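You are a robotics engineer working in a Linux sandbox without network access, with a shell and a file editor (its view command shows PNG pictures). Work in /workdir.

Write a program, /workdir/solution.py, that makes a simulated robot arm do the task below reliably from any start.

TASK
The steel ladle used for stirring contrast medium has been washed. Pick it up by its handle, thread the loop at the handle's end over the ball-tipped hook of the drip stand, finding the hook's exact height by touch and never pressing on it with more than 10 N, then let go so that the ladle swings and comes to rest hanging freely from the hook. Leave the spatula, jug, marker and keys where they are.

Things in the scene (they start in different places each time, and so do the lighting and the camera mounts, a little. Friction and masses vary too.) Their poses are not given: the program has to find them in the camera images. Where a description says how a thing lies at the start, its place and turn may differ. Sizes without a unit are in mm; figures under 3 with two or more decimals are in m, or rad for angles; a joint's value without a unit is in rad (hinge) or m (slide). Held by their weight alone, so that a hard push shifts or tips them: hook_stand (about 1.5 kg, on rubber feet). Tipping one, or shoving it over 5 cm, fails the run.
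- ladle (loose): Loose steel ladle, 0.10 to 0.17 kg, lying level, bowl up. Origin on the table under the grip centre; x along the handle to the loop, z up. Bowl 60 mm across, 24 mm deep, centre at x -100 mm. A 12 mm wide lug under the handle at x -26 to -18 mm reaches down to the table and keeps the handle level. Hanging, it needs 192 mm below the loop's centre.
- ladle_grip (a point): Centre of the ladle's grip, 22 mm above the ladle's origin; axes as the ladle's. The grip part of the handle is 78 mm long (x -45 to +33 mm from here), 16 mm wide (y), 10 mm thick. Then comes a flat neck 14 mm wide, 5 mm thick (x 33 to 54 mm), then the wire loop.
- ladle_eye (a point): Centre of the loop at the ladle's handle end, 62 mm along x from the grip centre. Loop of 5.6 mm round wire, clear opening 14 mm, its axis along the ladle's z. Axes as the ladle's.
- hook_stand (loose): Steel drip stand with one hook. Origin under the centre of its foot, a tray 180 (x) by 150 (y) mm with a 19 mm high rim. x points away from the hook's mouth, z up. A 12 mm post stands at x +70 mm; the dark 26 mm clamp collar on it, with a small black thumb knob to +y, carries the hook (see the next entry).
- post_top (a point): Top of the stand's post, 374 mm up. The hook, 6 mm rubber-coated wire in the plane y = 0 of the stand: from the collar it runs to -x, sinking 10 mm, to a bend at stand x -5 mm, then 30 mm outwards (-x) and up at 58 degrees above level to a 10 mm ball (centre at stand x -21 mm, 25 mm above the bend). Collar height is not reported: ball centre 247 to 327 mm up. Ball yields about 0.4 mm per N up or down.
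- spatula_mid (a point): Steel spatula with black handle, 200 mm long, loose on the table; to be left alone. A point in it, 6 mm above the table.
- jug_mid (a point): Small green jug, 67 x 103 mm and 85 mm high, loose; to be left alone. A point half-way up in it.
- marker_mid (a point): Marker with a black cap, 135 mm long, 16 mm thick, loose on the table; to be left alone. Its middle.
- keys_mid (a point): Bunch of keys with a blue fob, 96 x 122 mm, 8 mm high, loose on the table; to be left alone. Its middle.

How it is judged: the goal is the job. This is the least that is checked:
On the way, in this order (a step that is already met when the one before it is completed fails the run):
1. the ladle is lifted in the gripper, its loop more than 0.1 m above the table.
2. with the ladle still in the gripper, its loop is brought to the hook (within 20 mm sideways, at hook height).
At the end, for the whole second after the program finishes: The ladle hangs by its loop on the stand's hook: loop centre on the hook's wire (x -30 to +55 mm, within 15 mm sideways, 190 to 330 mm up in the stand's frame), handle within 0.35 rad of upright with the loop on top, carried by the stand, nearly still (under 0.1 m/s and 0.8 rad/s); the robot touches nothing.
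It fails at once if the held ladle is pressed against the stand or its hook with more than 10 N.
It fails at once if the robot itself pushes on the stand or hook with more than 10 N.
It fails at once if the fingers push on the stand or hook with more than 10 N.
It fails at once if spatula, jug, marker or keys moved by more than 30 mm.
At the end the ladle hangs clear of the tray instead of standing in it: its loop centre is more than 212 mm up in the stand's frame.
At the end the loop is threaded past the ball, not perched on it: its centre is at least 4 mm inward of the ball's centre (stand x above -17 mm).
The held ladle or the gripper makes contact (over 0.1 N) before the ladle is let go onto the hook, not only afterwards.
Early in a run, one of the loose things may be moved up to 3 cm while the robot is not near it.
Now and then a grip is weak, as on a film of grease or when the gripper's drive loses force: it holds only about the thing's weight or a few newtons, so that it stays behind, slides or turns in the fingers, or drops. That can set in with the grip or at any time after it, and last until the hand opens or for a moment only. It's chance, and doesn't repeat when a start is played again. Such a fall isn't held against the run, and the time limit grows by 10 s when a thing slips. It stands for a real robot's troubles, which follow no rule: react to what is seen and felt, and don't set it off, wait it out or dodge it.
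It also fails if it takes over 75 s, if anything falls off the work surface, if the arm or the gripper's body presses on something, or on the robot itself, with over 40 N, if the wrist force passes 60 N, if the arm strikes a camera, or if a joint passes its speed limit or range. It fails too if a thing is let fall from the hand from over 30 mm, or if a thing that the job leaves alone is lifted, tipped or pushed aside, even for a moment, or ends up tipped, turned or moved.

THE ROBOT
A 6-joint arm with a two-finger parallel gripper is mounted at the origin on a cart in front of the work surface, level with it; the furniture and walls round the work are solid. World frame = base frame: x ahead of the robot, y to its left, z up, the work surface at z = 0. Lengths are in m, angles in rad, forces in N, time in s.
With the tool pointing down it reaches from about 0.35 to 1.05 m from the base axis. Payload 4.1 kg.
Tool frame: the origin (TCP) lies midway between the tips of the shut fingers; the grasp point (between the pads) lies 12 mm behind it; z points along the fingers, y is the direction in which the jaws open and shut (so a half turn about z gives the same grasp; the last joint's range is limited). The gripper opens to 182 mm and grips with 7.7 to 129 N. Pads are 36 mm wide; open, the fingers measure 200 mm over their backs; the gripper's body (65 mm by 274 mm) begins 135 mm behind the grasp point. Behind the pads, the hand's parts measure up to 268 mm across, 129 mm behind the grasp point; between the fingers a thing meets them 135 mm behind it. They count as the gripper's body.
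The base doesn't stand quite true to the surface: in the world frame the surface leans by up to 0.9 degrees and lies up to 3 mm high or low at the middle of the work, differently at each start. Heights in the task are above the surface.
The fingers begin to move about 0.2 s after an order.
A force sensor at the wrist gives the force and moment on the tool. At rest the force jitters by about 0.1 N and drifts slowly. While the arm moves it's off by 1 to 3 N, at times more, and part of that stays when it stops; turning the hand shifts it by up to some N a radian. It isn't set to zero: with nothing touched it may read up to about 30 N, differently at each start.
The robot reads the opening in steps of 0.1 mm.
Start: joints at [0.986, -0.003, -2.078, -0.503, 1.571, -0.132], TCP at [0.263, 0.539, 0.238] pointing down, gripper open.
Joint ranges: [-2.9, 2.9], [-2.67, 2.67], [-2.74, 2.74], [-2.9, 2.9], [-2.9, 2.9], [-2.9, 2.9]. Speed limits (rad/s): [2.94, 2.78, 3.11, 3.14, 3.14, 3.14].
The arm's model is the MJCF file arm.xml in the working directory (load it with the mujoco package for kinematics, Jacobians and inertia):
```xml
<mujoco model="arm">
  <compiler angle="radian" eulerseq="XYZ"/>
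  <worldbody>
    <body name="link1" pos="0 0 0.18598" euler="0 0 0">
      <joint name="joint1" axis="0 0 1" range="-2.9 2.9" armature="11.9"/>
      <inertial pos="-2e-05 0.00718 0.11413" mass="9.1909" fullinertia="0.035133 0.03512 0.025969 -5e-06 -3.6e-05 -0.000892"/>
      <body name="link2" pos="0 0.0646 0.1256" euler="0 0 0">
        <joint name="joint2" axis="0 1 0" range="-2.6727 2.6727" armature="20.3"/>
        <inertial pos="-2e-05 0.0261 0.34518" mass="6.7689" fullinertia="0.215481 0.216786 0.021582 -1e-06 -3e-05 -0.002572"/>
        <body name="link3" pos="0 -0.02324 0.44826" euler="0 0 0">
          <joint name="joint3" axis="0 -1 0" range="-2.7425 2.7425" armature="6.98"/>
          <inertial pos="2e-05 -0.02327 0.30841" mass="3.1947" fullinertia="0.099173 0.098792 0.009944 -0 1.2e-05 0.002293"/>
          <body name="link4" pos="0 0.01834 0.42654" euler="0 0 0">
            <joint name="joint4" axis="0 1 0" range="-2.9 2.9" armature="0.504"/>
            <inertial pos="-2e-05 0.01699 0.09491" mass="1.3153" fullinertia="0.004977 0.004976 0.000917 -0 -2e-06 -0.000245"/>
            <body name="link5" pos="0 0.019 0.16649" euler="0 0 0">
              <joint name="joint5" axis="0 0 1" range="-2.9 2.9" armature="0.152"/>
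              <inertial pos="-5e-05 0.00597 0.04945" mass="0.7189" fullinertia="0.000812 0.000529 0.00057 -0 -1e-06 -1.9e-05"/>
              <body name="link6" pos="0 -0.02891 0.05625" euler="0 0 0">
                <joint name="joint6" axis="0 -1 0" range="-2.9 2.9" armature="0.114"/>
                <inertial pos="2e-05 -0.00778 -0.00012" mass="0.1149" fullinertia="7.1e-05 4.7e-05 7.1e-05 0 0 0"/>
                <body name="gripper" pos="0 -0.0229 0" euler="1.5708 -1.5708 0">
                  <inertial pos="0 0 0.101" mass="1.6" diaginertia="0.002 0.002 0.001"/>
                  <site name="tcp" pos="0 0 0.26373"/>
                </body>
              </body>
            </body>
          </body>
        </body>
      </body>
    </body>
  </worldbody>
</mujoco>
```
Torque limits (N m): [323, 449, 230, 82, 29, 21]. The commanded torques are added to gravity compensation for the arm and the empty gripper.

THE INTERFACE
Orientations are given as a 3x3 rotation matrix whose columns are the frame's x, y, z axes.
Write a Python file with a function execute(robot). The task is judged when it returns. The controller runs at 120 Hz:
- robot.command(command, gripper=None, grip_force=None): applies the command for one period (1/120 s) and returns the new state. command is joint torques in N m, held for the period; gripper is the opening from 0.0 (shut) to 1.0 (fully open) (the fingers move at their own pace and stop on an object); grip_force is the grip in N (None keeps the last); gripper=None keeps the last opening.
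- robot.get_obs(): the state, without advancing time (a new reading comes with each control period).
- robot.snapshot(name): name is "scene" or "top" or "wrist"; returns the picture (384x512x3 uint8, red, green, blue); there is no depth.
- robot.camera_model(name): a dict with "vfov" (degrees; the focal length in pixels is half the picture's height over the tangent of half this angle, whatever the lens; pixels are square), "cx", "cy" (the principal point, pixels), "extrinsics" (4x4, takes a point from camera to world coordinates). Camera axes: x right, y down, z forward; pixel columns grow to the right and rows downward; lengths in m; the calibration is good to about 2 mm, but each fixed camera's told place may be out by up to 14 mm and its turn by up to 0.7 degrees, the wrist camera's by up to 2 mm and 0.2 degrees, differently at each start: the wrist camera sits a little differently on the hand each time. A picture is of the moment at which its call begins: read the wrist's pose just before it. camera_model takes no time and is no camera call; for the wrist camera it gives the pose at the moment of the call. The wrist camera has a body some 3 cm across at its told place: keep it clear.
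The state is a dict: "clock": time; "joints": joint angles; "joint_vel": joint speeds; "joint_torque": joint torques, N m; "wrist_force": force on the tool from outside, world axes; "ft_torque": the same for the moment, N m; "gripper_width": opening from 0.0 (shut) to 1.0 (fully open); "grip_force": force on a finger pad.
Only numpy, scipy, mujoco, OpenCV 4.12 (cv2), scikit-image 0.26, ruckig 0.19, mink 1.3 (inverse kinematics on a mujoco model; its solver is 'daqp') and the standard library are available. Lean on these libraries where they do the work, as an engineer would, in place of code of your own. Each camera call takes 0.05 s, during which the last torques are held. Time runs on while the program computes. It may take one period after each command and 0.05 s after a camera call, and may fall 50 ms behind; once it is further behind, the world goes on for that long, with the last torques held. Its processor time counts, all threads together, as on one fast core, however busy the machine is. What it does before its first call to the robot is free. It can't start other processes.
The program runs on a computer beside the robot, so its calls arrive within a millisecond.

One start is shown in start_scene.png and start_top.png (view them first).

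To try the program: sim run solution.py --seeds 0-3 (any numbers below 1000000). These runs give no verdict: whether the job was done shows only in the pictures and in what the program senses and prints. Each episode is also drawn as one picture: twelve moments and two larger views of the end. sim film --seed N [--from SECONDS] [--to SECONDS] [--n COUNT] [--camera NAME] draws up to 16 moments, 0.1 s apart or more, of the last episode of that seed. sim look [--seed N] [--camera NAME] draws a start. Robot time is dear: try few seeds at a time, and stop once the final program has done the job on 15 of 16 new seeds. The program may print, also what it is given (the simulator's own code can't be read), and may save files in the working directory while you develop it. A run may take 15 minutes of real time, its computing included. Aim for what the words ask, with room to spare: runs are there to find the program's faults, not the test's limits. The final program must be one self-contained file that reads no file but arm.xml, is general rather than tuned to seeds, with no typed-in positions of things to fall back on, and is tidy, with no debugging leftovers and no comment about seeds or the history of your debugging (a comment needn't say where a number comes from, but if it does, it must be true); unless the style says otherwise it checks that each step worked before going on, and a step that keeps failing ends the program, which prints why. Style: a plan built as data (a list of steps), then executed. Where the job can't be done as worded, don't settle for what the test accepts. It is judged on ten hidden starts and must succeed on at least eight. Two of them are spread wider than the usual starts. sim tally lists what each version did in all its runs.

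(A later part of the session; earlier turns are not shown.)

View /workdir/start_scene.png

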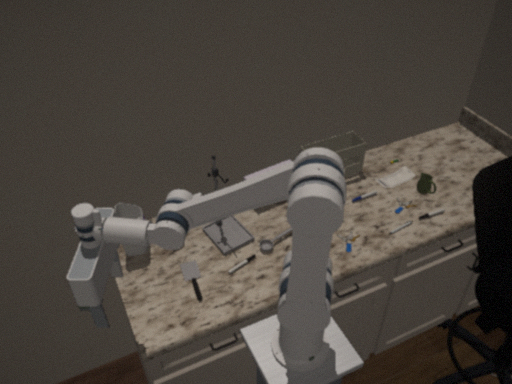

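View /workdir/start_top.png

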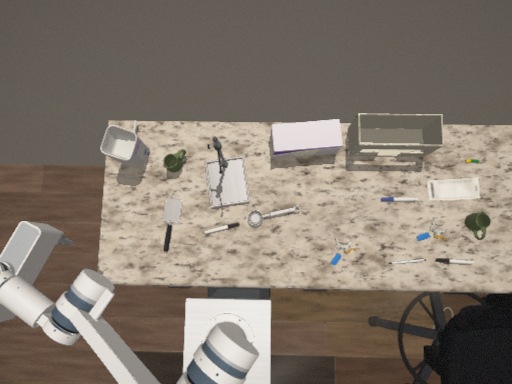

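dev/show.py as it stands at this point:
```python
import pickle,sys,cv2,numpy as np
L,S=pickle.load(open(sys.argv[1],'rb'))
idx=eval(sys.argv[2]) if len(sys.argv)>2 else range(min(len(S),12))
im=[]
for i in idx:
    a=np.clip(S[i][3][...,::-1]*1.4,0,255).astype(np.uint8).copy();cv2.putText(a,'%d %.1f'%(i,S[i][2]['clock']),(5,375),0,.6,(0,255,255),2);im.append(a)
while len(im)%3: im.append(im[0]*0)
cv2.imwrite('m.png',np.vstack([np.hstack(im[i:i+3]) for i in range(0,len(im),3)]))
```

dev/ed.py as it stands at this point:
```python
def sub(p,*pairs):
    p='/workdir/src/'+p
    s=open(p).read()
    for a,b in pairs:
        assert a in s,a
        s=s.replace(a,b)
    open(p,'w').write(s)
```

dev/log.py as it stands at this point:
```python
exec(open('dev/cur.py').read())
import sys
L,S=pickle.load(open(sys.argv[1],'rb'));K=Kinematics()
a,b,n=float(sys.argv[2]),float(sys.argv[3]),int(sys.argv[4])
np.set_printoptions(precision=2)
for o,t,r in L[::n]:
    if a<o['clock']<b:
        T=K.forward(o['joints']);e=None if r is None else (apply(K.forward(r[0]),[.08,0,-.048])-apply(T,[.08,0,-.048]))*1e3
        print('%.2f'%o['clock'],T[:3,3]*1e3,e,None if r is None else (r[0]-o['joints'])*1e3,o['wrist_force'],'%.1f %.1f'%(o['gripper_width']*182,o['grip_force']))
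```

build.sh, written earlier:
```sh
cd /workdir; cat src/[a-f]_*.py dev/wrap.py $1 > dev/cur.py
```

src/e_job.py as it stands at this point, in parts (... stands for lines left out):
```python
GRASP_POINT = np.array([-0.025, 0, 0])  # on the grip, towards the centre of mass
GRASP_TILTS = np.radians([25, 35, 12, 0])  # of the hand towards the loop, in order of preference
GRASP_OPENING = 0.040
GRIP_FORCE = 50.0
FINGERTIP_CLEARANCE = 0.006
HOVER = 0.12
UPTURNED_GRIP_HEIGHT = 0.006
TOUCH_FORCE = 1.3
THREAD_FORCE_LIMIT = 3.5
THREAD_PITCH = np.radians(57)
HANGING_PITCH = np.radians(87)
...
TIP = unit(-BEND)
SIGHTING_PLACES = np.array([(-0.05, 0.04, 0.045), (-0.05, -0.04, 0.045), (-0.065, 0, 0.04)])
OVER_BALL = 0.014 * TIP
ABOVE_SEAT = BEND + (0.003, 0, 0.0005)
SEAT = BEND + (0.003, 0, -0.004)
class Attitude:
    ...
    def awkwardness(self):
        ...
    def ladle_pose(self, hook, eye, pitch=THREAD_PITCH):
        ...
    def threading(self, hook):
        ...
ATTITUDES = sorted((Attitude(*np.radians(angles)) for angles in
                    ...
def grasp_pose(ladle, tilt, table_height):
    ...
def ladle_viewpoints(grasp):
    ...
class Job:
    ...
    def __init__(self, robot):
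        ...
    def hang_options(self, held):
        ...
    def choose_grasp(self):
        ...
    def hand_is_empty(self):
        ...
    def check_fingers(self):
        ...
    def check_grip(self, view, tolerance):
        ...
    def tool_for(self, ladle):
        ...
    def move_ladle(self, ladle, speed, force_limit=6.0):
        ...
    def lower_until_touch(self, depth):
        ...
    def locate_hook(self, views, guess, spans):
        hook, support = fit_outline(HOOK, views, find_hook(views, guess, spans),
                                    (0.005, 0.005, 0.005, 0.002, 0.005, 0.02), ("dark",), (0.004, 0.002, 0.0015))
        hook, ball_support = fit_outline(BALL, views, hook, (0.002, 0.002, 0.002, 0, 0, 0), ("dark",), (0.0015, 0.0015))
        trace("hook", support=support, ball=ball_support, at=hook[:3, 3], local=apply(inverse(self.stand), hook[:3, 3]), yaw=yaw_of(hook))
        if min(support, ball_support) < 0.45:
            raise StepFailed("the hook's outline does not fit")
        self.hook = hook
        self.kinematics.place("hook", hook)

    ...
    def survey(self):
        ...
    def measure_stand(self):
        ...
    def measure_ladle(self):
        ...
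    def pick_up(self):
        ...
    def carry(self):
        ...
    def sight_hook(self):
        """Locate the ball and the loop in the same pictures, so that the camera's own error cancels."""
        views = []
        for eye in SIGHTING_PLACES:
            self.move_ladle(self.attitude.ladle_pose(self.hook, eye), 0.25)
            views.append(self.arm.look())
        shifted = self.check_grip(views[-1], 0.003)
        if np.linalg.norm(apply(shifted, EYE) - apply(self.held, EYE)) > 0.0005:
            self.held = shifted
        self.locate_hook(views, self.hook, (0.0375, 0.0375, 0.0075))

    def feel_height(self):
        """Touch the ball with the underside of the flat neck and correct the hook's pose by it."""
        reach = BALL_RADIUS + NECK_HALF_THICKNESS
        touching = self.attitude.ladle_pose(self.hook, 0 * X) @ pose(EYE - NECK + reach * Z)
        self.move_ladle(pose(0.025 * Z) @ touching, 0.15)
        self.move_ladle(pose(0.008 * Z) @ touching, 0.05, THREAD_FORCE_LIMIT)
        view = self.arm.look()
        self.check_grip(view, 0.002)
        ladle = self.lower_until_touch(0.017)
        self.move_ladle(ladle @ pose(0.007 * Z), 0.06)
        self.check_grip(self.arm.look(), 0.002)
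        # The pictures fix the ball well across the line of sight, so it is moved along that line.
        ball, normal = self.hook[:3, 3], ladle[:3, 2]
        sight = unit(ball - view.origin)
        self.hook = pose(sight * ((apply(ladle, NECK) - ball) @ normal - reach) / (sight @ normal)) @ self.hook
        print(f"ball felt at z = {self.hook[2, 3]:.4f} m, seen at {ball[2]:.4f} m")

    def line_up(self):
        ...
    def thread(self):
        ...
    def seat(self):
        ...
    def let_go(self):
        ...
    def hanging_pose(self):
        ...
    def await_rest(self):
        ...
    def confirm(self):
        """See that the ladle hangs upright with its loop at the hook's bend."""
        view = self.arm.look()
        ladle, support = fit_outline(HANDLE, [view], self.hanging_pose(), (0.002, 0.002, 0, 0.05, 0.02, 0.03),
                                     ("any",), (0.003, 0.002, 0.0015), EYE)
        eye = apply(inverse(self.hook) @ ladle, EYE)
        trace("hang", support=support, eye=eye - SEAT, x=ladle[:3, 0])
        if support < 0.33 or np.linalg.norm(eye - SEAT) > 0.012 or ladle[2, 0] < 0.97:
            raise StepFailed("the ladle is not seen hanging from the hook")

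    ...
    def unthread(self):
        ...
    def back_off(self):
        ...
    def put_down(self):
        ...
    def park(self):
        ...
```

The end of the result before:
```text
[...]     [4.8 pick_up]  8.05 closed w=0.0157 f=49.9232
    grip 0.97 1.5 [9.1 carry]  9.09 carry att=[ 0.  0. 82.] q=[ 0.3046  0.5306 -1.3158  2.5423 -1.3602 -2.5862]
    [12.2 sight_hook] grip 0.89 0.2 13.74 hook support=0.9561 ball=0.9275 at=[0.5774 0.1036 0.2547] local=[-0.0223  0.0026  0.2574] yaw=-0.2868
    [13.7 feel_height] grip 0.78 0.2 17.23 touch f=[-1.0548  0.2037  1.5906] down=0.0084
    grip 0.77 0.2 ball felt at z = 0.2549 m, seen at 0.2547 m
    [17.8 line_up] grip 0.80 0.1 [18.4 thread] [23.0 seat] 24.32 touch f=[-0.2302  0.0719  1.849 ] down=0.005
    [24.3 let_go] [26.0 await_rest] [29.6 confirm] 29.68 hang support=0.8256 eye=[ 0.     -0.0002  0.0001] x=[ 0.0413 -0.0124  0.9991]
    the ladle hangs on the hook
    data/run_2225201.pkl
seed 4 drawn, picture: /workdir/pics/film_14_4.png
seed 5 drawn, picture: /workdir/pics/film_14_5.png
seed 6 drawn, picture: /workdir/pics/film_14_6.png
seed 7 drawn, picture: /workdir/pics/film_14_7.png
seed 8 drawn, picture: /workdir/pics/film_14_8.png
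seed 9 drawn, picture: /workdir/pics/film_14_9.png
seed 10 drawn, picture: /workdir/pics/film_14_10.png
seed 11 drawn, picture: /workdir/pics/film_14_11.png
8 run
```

```bash
cd /workdir; python dev/show.py data/run_2224628.pkl "[6,7,8]"; cp m.png /tmp/1.png; python dev/show.py data/run_2224666.pkl "[6,11,13]"; cp m.png /tmp/2.png;python dev/show.py data/run_2225186.pkl "[6,8,13]"; cp m.png /tmp/3.png; python -c "
import cv2,numpy as np
cv2.imwrite('m.png',np.vstack([cv2.imread(f'/tmp/{i}.png') for i in (1,2,3)]))"; sim film --seed 5 --from 23.5 --to 30.5 --n 8 --camera wrist
```

View /workdir/m.png

```text
picture: /workdir/pics/part_0_5.png
```

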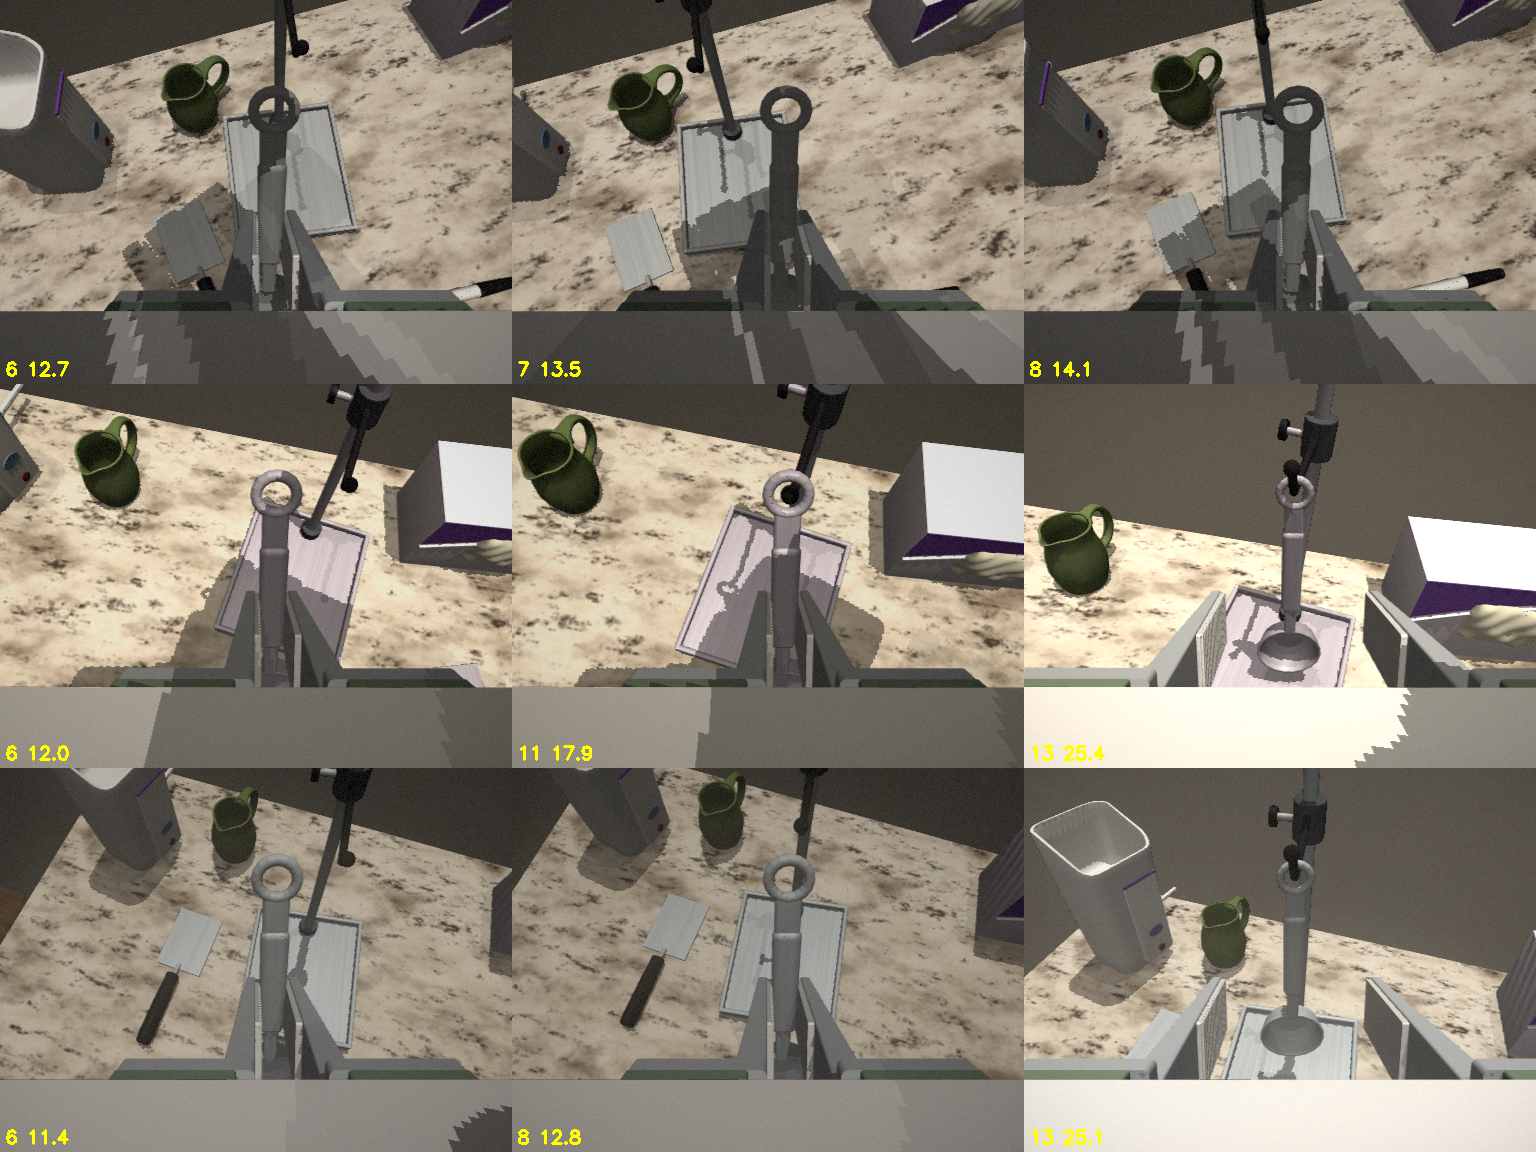

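```bash
cd /workdir; python - <<'E'
import sys;sys.path.insert(0,'/workdir/dev')
from ed import sub
sub('e_job.py',('min(support, ball_support) < 0.45','min(support, ball_support) < 0.4'),
('(0.002, 0.002, 0, 0.05, 0.02, 0.03)','(0.002, 0.002, 0, 0.05, 0, 0.02)'),
(' or ladle[2, 0] < 0.97:',':'),('SEAT) > 0.012','SEAT) > 0.008'),
('''        views = []
        for eye in SIGHTING_PLACES:
            self.move_ladle(self.attitude.ladle_pose(self.hook, eye), 0.25)
            views.append(self.arm.look())
        shifted = self.check_grip(views[-1], 0.003)
        if np.linalg.norm(apply(shifted, EYE) - apply(self.held, EYE)) > 0.0005:
            self.held = shifted
        self.locate_hook(views, self.hook, (0.0375, 0.0375, 0.0075))
''','''        for _ in range(2):  # a second time, from better places, if the stand has been moved
            expected, views = self.hook, []
            for eye in SIGHTING_PLACES:
                self.move_ladle(self.attitude.ladle_pose(expected, eye), 0.25)
                views.append(self.arm.look())
                self.held = self.check_grip(views[-1], 0.003)
            self.locate_hook(views, expected, (0.0375, 0.0375, 0.0075))
            if np.linalg.norm(self.hook[:3, 3] - expected[:3, 3]) < 0.008:
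                return
'''))
E
cat > dev/inj.py <<'E'

# fault injection: (step, delay, duration, opening in mm)
import json
_faults=json.load(open('dev/faults.json'))
_cur={'t':None,'last':(None,None),'on':False,'done':False,'f':None}
_tr0=trace
def trace(tag,**k):
    if tag=='tray' and _cur['f'] is None:
        _cur['f']=_faults.get('%.3f'%k['contrast']) or _faults['*'];print('FAULT',_cur['f'])
    if _cur['f'] and tag==_cur['f'][0] and _cur['t'] is None: _cur['t']=_R[0].r.get_obs()['clock']+_cur['f'][1]
    _tr0(tag,**k)
_c0=_Rec.command
def _cmd(s,t,**k):
    now=s.r.get_obs()['clock']
    if k.get('gripper') is not None:
        _cur['last']=(k['gripper'],k.get('grip_force'))
        if _cur['on'] and k['gripper']>0: _cur['on']=False;_cur['done']=True
    if _cur['t'] and not _cur['done'] and now>=_cur['t']:
        if now<_cur['t']+_cur['f'][2]: k=dict(gripper=_cur['f'][3]/182);_cur['on']=True
        else: k=dict(gripper=_cur['last'][0],grip_force=_cur['last'][1]);_cur['done']=True
    return _c0(s,t,**k)
_Rec.command=_cmd
E
cat > dev/faults.json <<'E'
{"0.903":["closed",0.0,0.6,18],"0.827":["carry",1.2,0.4,20],"0.702":["feel_height",0.3,0.4,20],"0.703":["feel_height",0.3,0.4,20],"0.890":["carry",0.1,0.25,15.98],"*":["thread",2.0,0.4,20]}
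E
sh dev/build.sh dev/inj.py; sim run dev/cur.py --seeds 4-8 | cut -c1-260
```

```text
seed 4: ran (43.2 s, 1.62 s of it while the program computed)
  peaks (forces smoothed over 0.04 s; joint_speed as a share of its limit): {'wrist_N': 4.84, 'joint_speed': 0.69}
  printed:
    [0.0 survey] FAULT ['closed', 0.0, 0.6, 18]
     0.12 tray contrast=0.9031 at=[0.642 0.048 0.019] yaw=-0.2618
     0.28 ladle contrast=0.8718 at=[0.41  0.212 0.022] yaw=2.8798
    [0.3 measure_stand]  2.48 stand support=0.9453 at=[ 0.6545  0.0437 -0.0003] rot=[ 0.0002  0.0003 -0.2495]
     2.48 hook support=0.9889 ball=1.0 at=[0.6373 0.0495 0.2962] local=[-0.0182  0.0015  0.2966] yaw=-0.2488
    [2.5 measure_ladle]  5.62 ladle fit up=1.0 support=0.9469 at=[0.4073 0.2258 0.0234] rot=[ 0.0022 -0.0042  0.    ] tilt=0.4363 q=[ 0.5543  0.5536 -1.5359  2.3136 -1.2578  0.767 ]
     5.71 ladle fit up=-1.0 support=0.8761 at=[0.4067 0.226  0.0216] rot=[ 0.0223 -0.0546  0.0006] tilt=0.4363 q=[ 0.5543  0.5536 -1.5359  2.3136 -1.2578  0.767 ]
    [5.7 pick_up]  8.90 closed w=0.0157 f=49.9937
    pick_up failed: the fingers are 0 mm apart, not on the grip
    [9.9 put_down] put_down failed: the ladle is not in the hand
    [9.9 park] [12.7 survey] 12.88 ladle contrast=0.7878 at=[0.398 0.232 0.022] yaw=2.7053
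    [12.9 measure_stand] [12.9 measure_ladle] 15.94 ladle fit up=1.0 support=0.9602 at=[0.4079 0.225  0.0234] rot=[ 0.012  -0.0035  0.    ] tilt=0.4363 q=[ 0.6333  0.6407 -1.4412  2.4101 -1.1911  1.0271]
    16.00 ladle fit up=-1.0 support=0.4735 at=[0.42   0.2201 0.0222] rot=[ 0.0098 -0.1725  0.0008] tilt=0.4363 q=[ 0.6333  0.6407 -1.4412  2.4101 -1.1911  1.0271]
    [16.0 pick_up] 19.26 closed w=0.0157 f=49.9971
    grip 0.98 0.3 [20.3 carry] 20.27 carry att=[-5. -4. 82.] q=[ 0.2136  0.4682 -1.2835  2.4605 -1.3181 -2.6019]
    [22.8 sight_hook] grip 0.82 0.1 grip 0.83 0.1 grip 0.86 0.1 24.33 hook support=0.7557 ball=0.7391 at=[0.6385 0.0492 0.2954] local=[-0.0169  0.0014  0.2958] yaw=-0.2527
    [24.3 feel_height] grip 0.86 0.1 27.71 touch f=[-0.7403  0.2264  1.2287] down=0.0076
    grip 0.86 0.1 ball felt at z = 0.2960 m, seen at 0.2954 m
    [28.2 line_up] grip 0.89 0.0 [28.9 thread] [33.4 seat] 34.55 touch f=[ 0.0438 -0.1278  1.8426] down=0.004
    [34.5 let_go] [36.2 await_rest] [41.7 confirm] 41.77 hang support=0.6628 eye=[0.0001 0.0003 0.0012] x=[ 0.0519 -0.0157  0.9985]
    the ladle hangs on the hook
    data/run_2226392.pkl
seed 5: ran (52.21 s, 2.38 s of it while the program computed)
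  peaks (forces smoothed over 0.04 s; joint_speed as a share of its limit): {'wrist_N': 14.77, 'joint_speed': 0.62}
  printed:
    [0.0 survey] FAULT ['carry', 1.2, 0.4, 20]
     0.12 tray contrast=0.8273 at=[ 0.63  -0.028  0.019] yaw=-0.0873
     0.24 ladle contrast=0.8547 at=[0.498 0.124 0.022] yaw=-0.6109
    [0.2 measure_stand]  2.46 stand support=0.9062 at=[ 0.6344 -0.0293 -0.0015] rot=[ 0.0009  0.0003 -0.1287]
     2.54 hook support=0.9556 ball=0.913 at=[ 0.6139 -0.0298  0.2516] local=[-0.0204 -0.0029  0.2531] yaw=-0.123
    [2.5 measure_ladle]  4.56 ladle fit up=1.0 support=0.9469 at=[0.5177 0.1075 0.0224] rot=[ 0.0018  0.0088 -0.    ] tilt=0.4363 q=[-0.0908  0.086  -2.1468 -0.2775  1.7824  0.4787]
     4.62 ladle fit up=-1.0 support=0.4336 at=[0.5064 0.1153 0.0214] rot=[-0.0046 -0.1753 -0.0004] tilt=0.4363 q=[-0.0908  0.086  -2.1468 -0.2775  1.7824  0.4787]
    [4.6 pick_up]  7.83 closed w=0.0157 f=49.9783
    grip 0.92 0.9 [8.9 carry]  8.99 carry att=[15.  4. 82.] q=[-0.2466  0.32   -1.5884  2.2691 -1.7448  2.7495]
    [11.9 sight_hook] grip 0.78 2.8 grip 0.87 0.1 grip 0.87 0.2 13.48 hook support=0.6894 ball=0.7391 at=[ 0.6149 -0.0294  0.2509] local=[-0.0195 -0.0024  0.2524] yaw=-0.1227
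    [13.5 feel_height] feel_height failed: the hand bumped into something
    [14.8 back_off] back_off failed: the hand bumped into something
    [15.1 put_down] [22.4 measure_ladle] 24.00 ladle fit up=1.0 support=0.8584 at=[0.5213 0.1045 0.0226] rot=[ 0.0017  0.008  -0.    ] tilt=0.2094 q=[-0.0494  0.0041 -2.2866 -0.5342  1.6861  0.541 ]
    24.07 ladle fit up=-1.0 support=0.8142 at=[0.5214 0.1044 0.0214] rot=[ 0.0029 -0.0269  0.    ] tilt=0.2094 q=[-0.0494  0.0041 -2.2866 -0.5342  1.6861  0.541 ]
    [24.1 pick_up] 27.31 closed w=0.0157 f=49.9777
    grip 0.97 1.0 [28.4 carry] 28.46 carry att=[20.  4. 82.] q=[-0.3873  0.1972 -1.7878  2.0314 -1.979   2.6157]
    [31.6 sight_hook] grip 0.88 0.3 grip 0.79 0.2 grip 0.96 0.2 33.11 hook support=0.6296 ball=0.5942 at=[ 0.6146 -0.0239  0.2531] local=[-0.0205  0.003   0.2547] yaw=-0.1579
    [33.1 feel_height] grip 0.85 0.1 37.02 touch f=[-0.7976  0.1132  1.6264] down=0.0112
    grip 0.91 0.0 ball felt at z = 0.2521 m, seen at 0.2531 m
    [37.6 line_up] grip 0.88 0.0 [38.1 thread] [42.7 seat] 43.83 touch f=[0.1441 0.3143 1.8026] down=0.0037
    [43.8 let_go] [45.5 await_rest] [50.7 confirm] 50.73 hang support=0.5465 eye=[0.0001 0.0001 0.0014] x=[0.053  0.0237 0.9983]
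    the ladle hangs on the hook
    data/run_2226466.pkl
seed 6: ran (22.46 s, 2.19 s of it while the program computed)
  peaks (forces smoothed over 0.04 s; joint_speed as a share of its limit): {'wrist_N': 4.64, 'joint_speed': 0.64}
  printed:
    [0.0 survey] FAULT ['feel_height', 0.3, 0.4, 20]
     0.14 tray contrast=0.7025 at=[0.574 0.068 0.019] yaw=-0.0873
     0.28 ladle contrast=0.6712 at=[ 0.37  -0.304  0.022] yaw=3.1416
    [0.3 measure_stand]  2.39 stand support=0.8828 at=[0.5777 0.0723 0.0041] rot=[ 0.0001  0.0005 -0.0731]
     2.48 hook support=0.9778 ball=1.0 at=[0.5609 0.0728 0.3306] local=[-0.017  -0.0007  0.3264] yaw=-0.0692
    [2.5 measure_ladle]  6.22 ladle fit up=1.0 support=0.9558 at=[ 0.3527 -0.3029  0.0268] rot=[-0.0029 -0.007  -0.    ] tilt=0.4363 q=[-1.0659  0.5091 -1.6478  2.3337 -1.9497 -1.0232]
     6.28 ladle fit up=-1.0 support=0.8584 at=[ 0.3522 -0.3028  0.0251] rot=[ 0.0028 -0.0553  0.0001] tilt=0.4363 q=[-1.0659  0.5091 -1.6478  2.3337 -1.9497 -1.0232]
    [6.3 pick_up]  9.51 closed w=0.0157 f=49.9939
    grip 0.92 0.8 [10.5 carry] 10.59 carry att=[-15.   0.  82.] q=[ 0.3128  0.314  -1.4371  2.5043 -1.2499 -2.5734]
    [12.6 sight_hook] grip 0.85 0.1 grip 0.94 0.0 grip 0.91 0.0 14.18 hook support=0.782 ball=0.7826 at=[0.5606 0.0731 0.3294] local=[-0.0173 -0.0005  0.3252] yaw=-0.0711
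    [14.2 feel_height] feel_height failed: the fingers are 20 mm apart, not on the grip
    [15.0 back_off] back_off failed: the fingers are 0 mm apart, not on the grip
    [16.4 put_down] put_down failed: the ladle is not in the hand
    [16.4 park] [19.3 survey] 19.50 ladle contrast=0.369 at=[ 0.726 -0.284  0.022] yaw=-1.3963
    [19.5 measure_stand] [19.5 measure_ladle] measure_ladle failed: no grasp from which the ladle can be hung
    [19.6 park] [20.0 survey] 20.21 ladle contrast=0.3631 at=[ 0.726 -0.284  0.022] yaw=-1.3963
    [20.2 measure_stand] [20.2 measure_ladle] measure_ladle failed: no grasp from which the ladle can be hung
    [20.4 park] [20.8 survey] 20.93 ladle contrast=0.3687 at=[ 0.726 -0.284  0.022] yaw=-1.3963
    [20.9 measure_stand] [20.9 measure_ladle] measure_ladle failed: no grasp from which the ladle can be hung
    giving up: measure_ladle failed 3 times
    data/run_2226087.pkl
seed 7: ran (34.88 s, 1.43 s of it while the program computed)
  peaks (forces smoothed over 0.04 s; joint_speed as a share of its limit): {'wrist_N': 4.76, 'joint_speed': 0.7}
  printed:
    [0.0 survey] FAULT ['carry', 0.1, 0.25, 15.98]
     0.12 tray contrast=0.8902 at=[0.566 0.1   0.019] yaw=-0.1745
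     0.25 ladle contrast=0.8555 at=[ 0.406 -0.356  0.022] yaw=-2.8798
    [0.2 measure_stand]  2.33 stand support=0.9141 at=[0.5623 0.1014 0.0039] rot=[ 0.001  -0.0003 -0.163 ]
     2.41 hook support=1.0 ball=1.0 at=[0.5406 0.1018 0.2761] local=[-0.0214 -0.0029  0.2723] yaw=-0.1583
    [2.4 measure_ladle]  4.68 ladle fit up=1.0 support=0.9558 at=[ 0.4034 -0.3544  0.0191] rot=[-0.0045  0.0156  0.    ] tilt=0.4363 q=[-1.0954  0.0036 -2.5893 -1.1205  1.9966  1.8057]
     4.75 ladle fit up=-1.0 support=0.8673 at=[ 0.4028 -0.3545  0.0176] rot=[ 0.0092 -0.0329  0.0002] tilt=0.4363 q=[-1.0954  0.0036 -2.5893 -1.1205  1.9966  1.8057]
    [4.8 pick_up]  8.06 closed w=0.0157 f=49.9968
    grip 0.95 0.4 [9.2 carry]  9.15 carry att=[-5. -4. 82.] q=[ 0.3669  0.3033 -1.5721  2.3485 -1.2879 -2.545 ]
    [13.0 sight_hook] grip 0.77 0.2 grip 0.71 0.3 grip 0.70 0.2 14.60 hook support=0.605 ball=0.4203 at=[0.5665 0.1099 0.2716] local=[0.0028 0.0094 0.2677] yaw=-0.1602
    grip 0.71 0.3 grip 0.74 0.1 grip 0.71 0.0 16.84 hook support=0.7405 ball=0.7681 at=[0.5642 0.1101 0.2752] local=[0.0005 0.0092 0.2713] yaw=-0.1599
    [16.8 feel_height] grip 0.71 0.2 20.57 touch f=[-0.6166  0.4411  1.7085] down=0.0101
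    grip 0.80 0.1 ball felt at z = 0.2745 m, seen at 0.2752 m
    [21.1 line_up] grip 0.74 0.0 [21.7 thread] [26.3 seat] 27.49 touch f=[ 0.5299 -0.3473  1.712 ] down=0.0044
    [27.5 let_go] [29.1 await_rest] [33.4 confirm] 33.44 hang support=0.7558 eye=[0.     0.0004 0.0005] x=[ 0.0326 -0.028   0.9991]
    the ladle hangs on the hook
    data/run_2226350.pkl
seed 8: ran (58.05 s, 2.04 s of it while the program computed)
  peaks (forces smoothed over 0.04 s; joint_speed as a share of its limit): {'wrist_N': 9.21, 'joint_speed': 0.59}
  printed:
    [0.0 survey] FAULT ['thread', 2.0, 0.4, 20]
     0.12 tray contrast=0.8116 at=[0.594 0.064 0.019] yaw=0.1745
     0.25 ladle contrast=0.8777 at=[0.414 0.272 0.022] yaw=1.0472
    [0.2 measure_stand]  2.37 stand support=0.9297 at=[0.5887 0.068  0.0003] rot=[-0.      0.0002  0.1714]
     2.46 hook support=0.9889 ball=1.0 at=[0.5702 0.0654 0.3172] local=[-0.0187  0.0006  0.3169] yaw=0.1734
    [2.5 measure_ladle]  4.72 ladle fit up=1.0 support=0.9602 at=[0.4296 0.2832 0.0224] rot=[-0.0068  0.008   0.    ] tilt=0.4363 q=[ 0.5046  0.162  -2.0556 -0.2669  1.3508 -0.5002]
     4.79 ladle fit up=-1.0 support=0.4159 at=[0.4231 0.2711 0.0212] rot=[-0.0081 -0.1722 -0.0007] tilt=0.4363 q=[ 0.5046  0.162  -2.0556 -0.2669  1.3508 -0.5002]
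    [4.8 pick_up]  8.03 closed w=0.0157 f=49.9997
    grip 0.97 0.2 [9.1 carry]  9.05 carry att=[ 5.  4. 82.] q=[-0.1109  0.1753 -1.6103  2.39   -1.7363  2.7608]
    [12.5 sight_hook] grip 0.94 0.1 grip 0.95 0.0 grip 0.82 0.0 14.07 hook support=0.7143 ball=0.6957 at=[0.5711 0.0656 0.3148] local=[-0.0178  0.0006  0.3145] yaw=0.1678
    [14.1 feel_height] grip 0.83 0.1 19.04 touch f=[-0.3105 -0.0446  0.5121] down=0.0169
    feel_height failed: the hook was not felt where it should be
    [19.0 back_off] grip 0.78 4.5 back_off failed: the ladle has shifted in the fingers
    [20.5 put_down] [27.7 measure_ladle] 29.28 ladle fit up=1.0 support=0.9646 at=[0.4296 0.2823 0.0225] rot=[-0.0085  0.0052  0.    ] tilt=0.4363 q=[ 0.5197  0.2031 -2.0074 -0.2594  1.335  -0.513 ]
    29.35 ladle fit up=-1.0 support=0.8761 at=[0.4299 0.2828 0.0207] rot=[-0.0046 -0.0427 -0.0001] tilt=0.4363 q=[ 0.5197  0.2031 -2.0074 -0.2594  1.335  -0.513 ]
    [29.4 pick_up] 32.58 closed w=0.0157 f=49.9999
    grip 0.98 0.3 [33.6 carry] 33.61 carry att=[ 5.  4. 82.] q=[-0.1059  0.1769 -1.6142  2.3815 -1.7313  2.7701]
    [36.4 sight_hook] grip 0.95 0.0 grip 0.95 0.0 grip 0.83 0.1 37.96 hook support=0.697 ball=0.6377 at=[0.5713 0.0656 0.3145] local=[-0.0176  0.0006  0.3142] yaw=0.1685
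    [38.0 feel_height] grip 0.82 0.1 40.88 touch f=[-0.6508 -0.2825  1.5647] down=0.0052
    grip 0.83 0.1 ball felt at z = 0.3165 m, seen at 0.3145 m
    [41.4 line_up] grip 0.77 0.1 [42.1 thread] thread failed: the fingers are 0 mm apart, not on the grip
    [45.0 unthread] unthread failed: the fingers are 0 mm apart, not on the grip
    [45.0 let_go] [46.6 await_rest] [56.6 confirm] 56.61 hang support=0.6744 eye=[-0.      0.0005 -0.    ] x=[0.0514 0.0021 0.9987]
    the ladle hangs on the hook
    data/run_2227322.pkl
seed 4 drawn, picture: /workdir/pics/film_19_4.png
seed 5 drawn, picture: /workdir/pics/film_19_5.png
seed 6 drawn, picture: /workdir/pics/film_19_6.png
seed 7 drawn, picture: /workdir/pics/film_19_7.png
seed 8 drawn, picture: /workdir/pics/film_19_8.png
5 run
```

```bash
cd /workdir; python dev/log.py data/run_2226466.pkl 14.2 23 10 | cut -c1-200| sed -E 's/\] \[[^]]*\] \[[^]]*\] \[/] [/'; python dev/log.py data/run_2227322.pkl 15.5 20.5 24 | sed -E 's/\] \[[^]]*\] \[[^]]*\] \[/] [/'; python dev/show.py data/run_2226466.pkl "[5,6,9]"; cp m.png /tmp/1.png; python dev/show.py data/run_2226087.pkl "[0,-1,8]"; cp m.png /tmp/2.png;python dev/show.py data/run_2227322.pkl "[6,9,10]"; cp m.png /tmp/3.png; python -c "
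import cv2,numpy as np
cv2.imwrite('m.png',np.vstack([cv2.imread(f'/tmp/{i}.png') for i in (1,2,3)]))"; sim film --seed 6 --from 14.6 --to 16.1 --n 16 --camera wrist
```

View /workdir/m.png

```text
14.26 [575.3  -40.19 211.07] [ 0.8  -5.8  -2.56] 15.6 49.9
14.34 [575.31 -40.18 211.07] None None [ 0.95 -5.63 -2.41] 15.6 49.9
14.43 [575.26 -40.17 211.03] [ 1.79 -5.95 -1.47] 15.6 49.9
14.51 [575.24 -40.15 208.99] [ 1.01 -5.73 -1.97] 15.6 49.9
14.59 [575.29 -40.18 205.11] [ 0.93 -5.71 -2.33] 15.6 49.9
14.68 [575.21 -40.11 201.05] [-1.86 -5.58  3.13] 15.6 49.9
14.76 [575.16 -40.1  200.15] [-2.4  -5.88  3.88] 15.6 49.9
14.84 [575.18 -40.09 200.19] None None [-2.37 -5.69  4.78] 15.6 49.9
14.93 [575.12 -40.11 200.38] [-0.76 -6.04  1.3 ] 15.6 49.9
15.01 [573.64 -40.05 202.81] [-1.23 -5.3   1.1 ] 15.6 49.9
15.09 [573.43 -40.03 202.8 ] [ 0.64 -5.6  -3.35] 15.6 49.9
15.46 [573.45 -40.04 202.84] None None [ 0.7  -5.92 -2.34] 15.6 49.9
15.54 [573.96 -39.14 202.33] [-0.3  -8.03 -1.17] 15.6 49.9
15.62 [576.88 -34.92 198.34] [ -5.7  -13.68   3.72] 15.6 49.9
15.71 [584.02 -24.52 191.94] [ -7.76 -13.01   7.38] 15.6 50.0
15.79 [595.66  -8.5  184.92] [ 0.66 -8.51 -2.68] 15.6 50.0
15.88 [610.54  12.07 180.93] [ 1.2  -8.15 -3.81] 15.6 50.0
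15.96 [627.39  37.33 183.84] [ 0.76 -5.36 -4.71] 15.6 50.0
16.04 [642.17  64.02 194.65] [ 1.3  -5.03 -4.26] 15.6 50.0
16.12 [652.53  90.81 212.14] [ 2.45 -5.92 -2.89] 15.6 50.0
16.21 [656.92 115.92 234.8 ] [ 1.65 -4.9  -4.02] 15.6 50.0
16.29 [654.27 137.44 260.22] [ 2.32 -4.57 -4.09] 15.6 50.0
16.38 [644.41 153.72 285.83] [ 1.64 -3.39 -3.47] 15.6 50.0
16.46 [627.94 163.55 309.04] [ 2.48 -3.82 -3.63] 15.6 50.0
16.54 [606.03 166.89 327.46] [ 1.44 -3.63 -3.75] 15.6 50.0
16.62 [580.21 164.62 339.26] [ 0.44 -3.77 -3.25] 15.6 50.0
16.71 [552.23 158.42 343.54] [ 1.26 -4.16 -2.81] 15.6 50.0
16.79 [523.76 150.47 340.27] [-0.91 -4.27 -1.87] 15.6 50.0
16.88 [496.44 142.94 330.23] [ 0.43 -4.93 -3.37] 15.6 50.0
16.96 [471.73 137.28 314.81] [ 1.16 -4.25 -2.43] 15.6 50.0
17.04 [450.93 134.66 295.7 ] [ 1.36 -4.21 -1.81] 15.6 50.0
17.12 [435.06 135.2  274.6 ] [ 1.72 -5.85 -2.54] 15.6 50.0
17.21 [424.87 138.47 253.01] [ 1.9  -5.12 -3.92] 15.6 50.0
17.29 [420.72 143.37 232.18] [ 1.69 -4.81 -1.33] 15.6 50.0
17.38 [422.43 148.56 212.87] [ 1.83 -4.69 -1.31] 15.6 50.0
17.46 [429.48 152.49 195.56] [ 1.75 -4.3  -2.29] 15.6 50.0
17.54 [440.74 153.83 180.25] [ 2.21 -4.84 -1.86] 15.6 50.0
17.62 [454.84 151.56 166.67] [ 2.65 -5.79 -1.94] 15.6 50.0
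17.71 [469.09 145.59 154.99] [ 3.38 -7.49 -3.95] 15.6 50.0
17.79 [480.11 138.12 146.13] [ 3.   -7.33 -3.55] 15.6 50.0
17.88 [487.35 131.36 139.77] [ 2.98 -8.94 -2.98] 15.6 50.0
17.96 [491.3  126.69 135.79] [ 2.04 -8.21 -3.78] 15.6 50.0
18.04 [492.78 124.8  134.24] [ 2.27 -7.7  -2.83] 15.6 50.0
18.12 [492.88 124.7  134.14] [ 2.18 -6.91 -2.61] 15.6 50.0
18.21 [492.88 124.71 134.14] None None [ 2.07 -6.76 -2.76] 15.6 50.0
18.29 [492.88 124.71 134.11] [ 2.19 -6.71 -1.52] 15.6 50.0
18.38 [492.77 124.71 131.97] [ 1.99 -6.16 -1.89] 15.6 50.0
18.46 [492.83 124.72 127.39] [ 2.68 -6.23 -2.24] 15.6 50.0
18.54 [492.87 124.7  122.44] [ 2.54 -6.69 -2.66] 15.6 50.0
18.62 [492.84 124.7  117.44] [ 1.5  -6.25 -2.72] 15.6 50.0
18.71 [492.86 124.7  112.52] [ 2.39 -6.19 -2.59] 15.6 50.0
18.79 [492.87 124.7  107.6 ] [ 2.66 -6.55 -2.62] 15.6 50.0
18.88 [492.87 124.71 102.7 ] [ 1.94 -6.39 -2.34] 15.6 50.0
18.96 [492.88 124.71  97.82] [ 2.14 -5.91 -2.31] 15.6 50.0
19.04 [492.86 124.71  92.93] [ 2.09 -6.24 -2.44] 15.6 50.0
19.12 [492.87 124.71  88.08] [ 2.26 -6.37 -2.94] 15.6 50.0
19.21 [492.87 124.71  83.25] [ 2.01 -6.2  -2.51] 15.6 50.0
19.29 [492.83 124.71  78.41] [ 2.16 -6.63 -2.87] 15.6 50.0
19.38 [492.87 124.71  73.62] [ 2.7  -6.11 -2.69] 15.6 50.0
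19.46 [492.87 124.71  68.83] [ 2.29 -6.69 -2.48] 15.6 50.0
19.54 [492.87 124.71  64.05] [ 2.51 -6.48 -2.55] 15.6 50.0
19.62 [492.87 124.7   59.28] [ 2.64 -5.75 -2.64] 15.6 50.0
19.71 [492.85 124.71  54.54] [ 2.33 -5.95 -2.27] 15.6 50.0
19.79 [492.87 124.7   49.8 ] [ 2.64 -6.04 -2.36] 15.6 50.0
19.88 [492.88 124.7   45.09] [ 1.95 -6.2  -2.42] 15.6 50.0
19.96 [492.86 124.71  40.35] [ 1.76 -6.7  -2.96] 15.6 50.0
20.04 [492.95 124.71  35.72] [ 2.93 -7.8   3.2 ] 15.6 50.0
20.12 [493.14 124.78  33.85] [ 1.59 -5.26  5.73] 15.6 50.0
20.21 [493.11 124.66  33.81] None None [ 1.34 -7.2  -0.55] 15.9 6.2
20.29 [493.1  124.67  33.79] None None [ 1.85 -6.32 -1.41] 15.9 7.7
20.38 [493.09 124.67  33.79] None None [ 1.91 -6.35 -1.31] 15.9 7.7
20.46 [493.07 124.67  33.78] None None [ 2.01 -6.31 -2.09] 15.9 6.9
20.54 [493.08 124.67  33.78] None None [ 2.07 -6.01 -1.98] 15.9 7.7
20.62 [492.98 124.68  33.57] [ 2.15 -6.53 -1.33] 15.9 7.7
20.71 [493.49 124.38  31.4 ] [ 1.63 -6.92 -1.23] 15.9 7.7
20.79 [494.48 123.8   27.6 ] [ 1.56 -6.54 -1.77] 15.9 7.7
20.88 [495.73 123.24  23.85] [ 0.58 -8.94 15.27] 15.9 7.7
20.96 [496.06 122.97  22.52] [ 0.34 -5.59  9.54] 15.9 7.7
21.04 [496.06 122.98  22.52] None None [ 0.28 -5.55  9.3 ] 15.9 7.7
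21.12 [496.05 122.98  22.51] None None [ 0.3  -5.49  9.29] 15.9 7.7
21.21 [496.06 122.97  22.52] None None [ 0.31 -5.5   9.19] 15.9 7.7
21.29 [496.   122.91  22.46] None None [ 2.63 -6.93 -0.79] 24.4 0.0
21.38 [495.99 122.91  22.45] None None [ 2.31 -6.45 -0.91] 36.9 0.0
21.46 [495.97 122.91  22.44] None None [ 2.24 -6.45 -0.97] 39.5 0.0
21.54 [495.99 122.91  22.45] None None [ 2.32 -6.51 -0.96] 39.9 0.0
21.62 [495.99 122.91  22.45] None None [ 2.31 -6.5  -1.02] 39.9 0.0
21.71 [496.07 122.89  23.95] [ 2.22 -6.48 -3.91] 39.9 0.0
21.79 [496.01 122.9   35.41] [ 2.83 -6.19 -4.41] 39.9 0.0
21.88 [496.04 122.91  57.24] [ 2.72 -6.03 -1.47] 39.9 0.0
21.96 [495.95 122.92  80.99] [ 2.32 -6.33 -1.45] 39.9 0.0
22.04 [495.97 122.91 105.21] [ 2.39 -6.6  -1.34] 39.9 0.0
22.12 [496.03 122.92 128.16] [ 2.35 -5.25  0.54] 39.9 0.0
22.21 [495.96 122.92 140.63] [ 2.87 -6.31  1.75] 39.9 0.0
22.29 [495.95 122.91 142.4 ] [ 2.38 -5.95 -1.33] 39.9 0.0
22.38 [495.93 122.92 142.39] [ 2.24 -6.02 -1.51] 39.9 0.0
22.64 [495.94 122.92 142.4 ] [ 2.19 -6.2  -1.53] 39.9 0.0
22.73 [495.7  121.8  141.64] [ 3.46 -5.9  -1.31] 39.9 0.0
22.81 [494.85 116.73 138.65] [ 3.86 -5.78 -1.36] 44.1 0.0
22.89 [493.13 108.   134.38] [ 1.97 -5.41 -1.57] 61.1 0.0
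22.98 [490.93  98.81 131.15] [ 1.14 -6.11 -2.08] 81.4 0.0
15.68 [534.32  50.43 260.26] None None [-0.4   1.13  1.99] 15.7 47.8
15.88 [534.32  50.43 260.26] [-0.1   0.93  2.31] 15.7 47.8
16.08 [534.35  50.42 259.1 ] [-0.17  0.83  1.77] 15.7 47.8
16.28 [534.34  50.43 257.94] [-0.56  0.75  1.95] 15.7 47.8
16.48 [534.33  50.42 256.75] [-0.9   1.14  2.05] 15.7 47.8
16.68 [534.31  50.43 255.55] [-0.43  0.99  2.44] 15.7 47.8
16.88 [534.31  50.43 254.37] [-0.55  1.11  2.84] 15.7 47.8
17.08 [534.34  50.43 253.21] [-0.66  1.08  3.19] 15.7 47.8
17.28 [534.33  50.42 251.99] [-0.54  1.11  2.47] 15.7 47.8
17.48 [534.34  50.42 250.83] [-0.87  0.97  2.85] 15.7 47.8
17.68 [534.32  50.44 249.62] [-1.17  1.21  3.05] 15.7 47.8
17.88 [534.32  50.43 248.41] [-0.93  0.93  2.52] 15.7 47.8
18.08 [534.32  50.43 247.21] [-0.6   0.92  2.41] 15.7 47.8
18.28 [534.34  50.43 246.04] [-0.38  1.    2.99] 15.7 47.8
18.48 [534.32  50.43 244.8 ] [-0.58  0.72  2.57] 15.7 47.8
18.68 [534.33  50.43 243.63] [-0.48  0.99  2.27] 15.7 47.8
18.88 [534.35  50.43 243.35] [-0.71  1.    2.44] 15.7 47.8
19.08 [534.35  50.43 243.34] None None [-0.64  1.14  2.51] 15.7 47.8
19.28 [530.65  49.56 249.21] [-0.41  1.29  1.81] 15.7 47.8
19.48 [523.92  48.68 259.85] [-0.97  1.24  3.16] 15.7 47.8
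19.68 [523.74  48.62 260.18] None None [-0.52  1.26  2.08] 15.7 47.8
19.88 [514.37  54.71 263.72] [0.08 0.82 2.58] 15.7 47.8
20.08 [490.02  70.02 272.59] [-0.45  1.82  2.56] 15.7 47.8
20.28 [475.31  79.38 277.99] [-0.7   1.17  2.19] 15.7 47.8
picture: /workdir/pics/part_1_6.png
```

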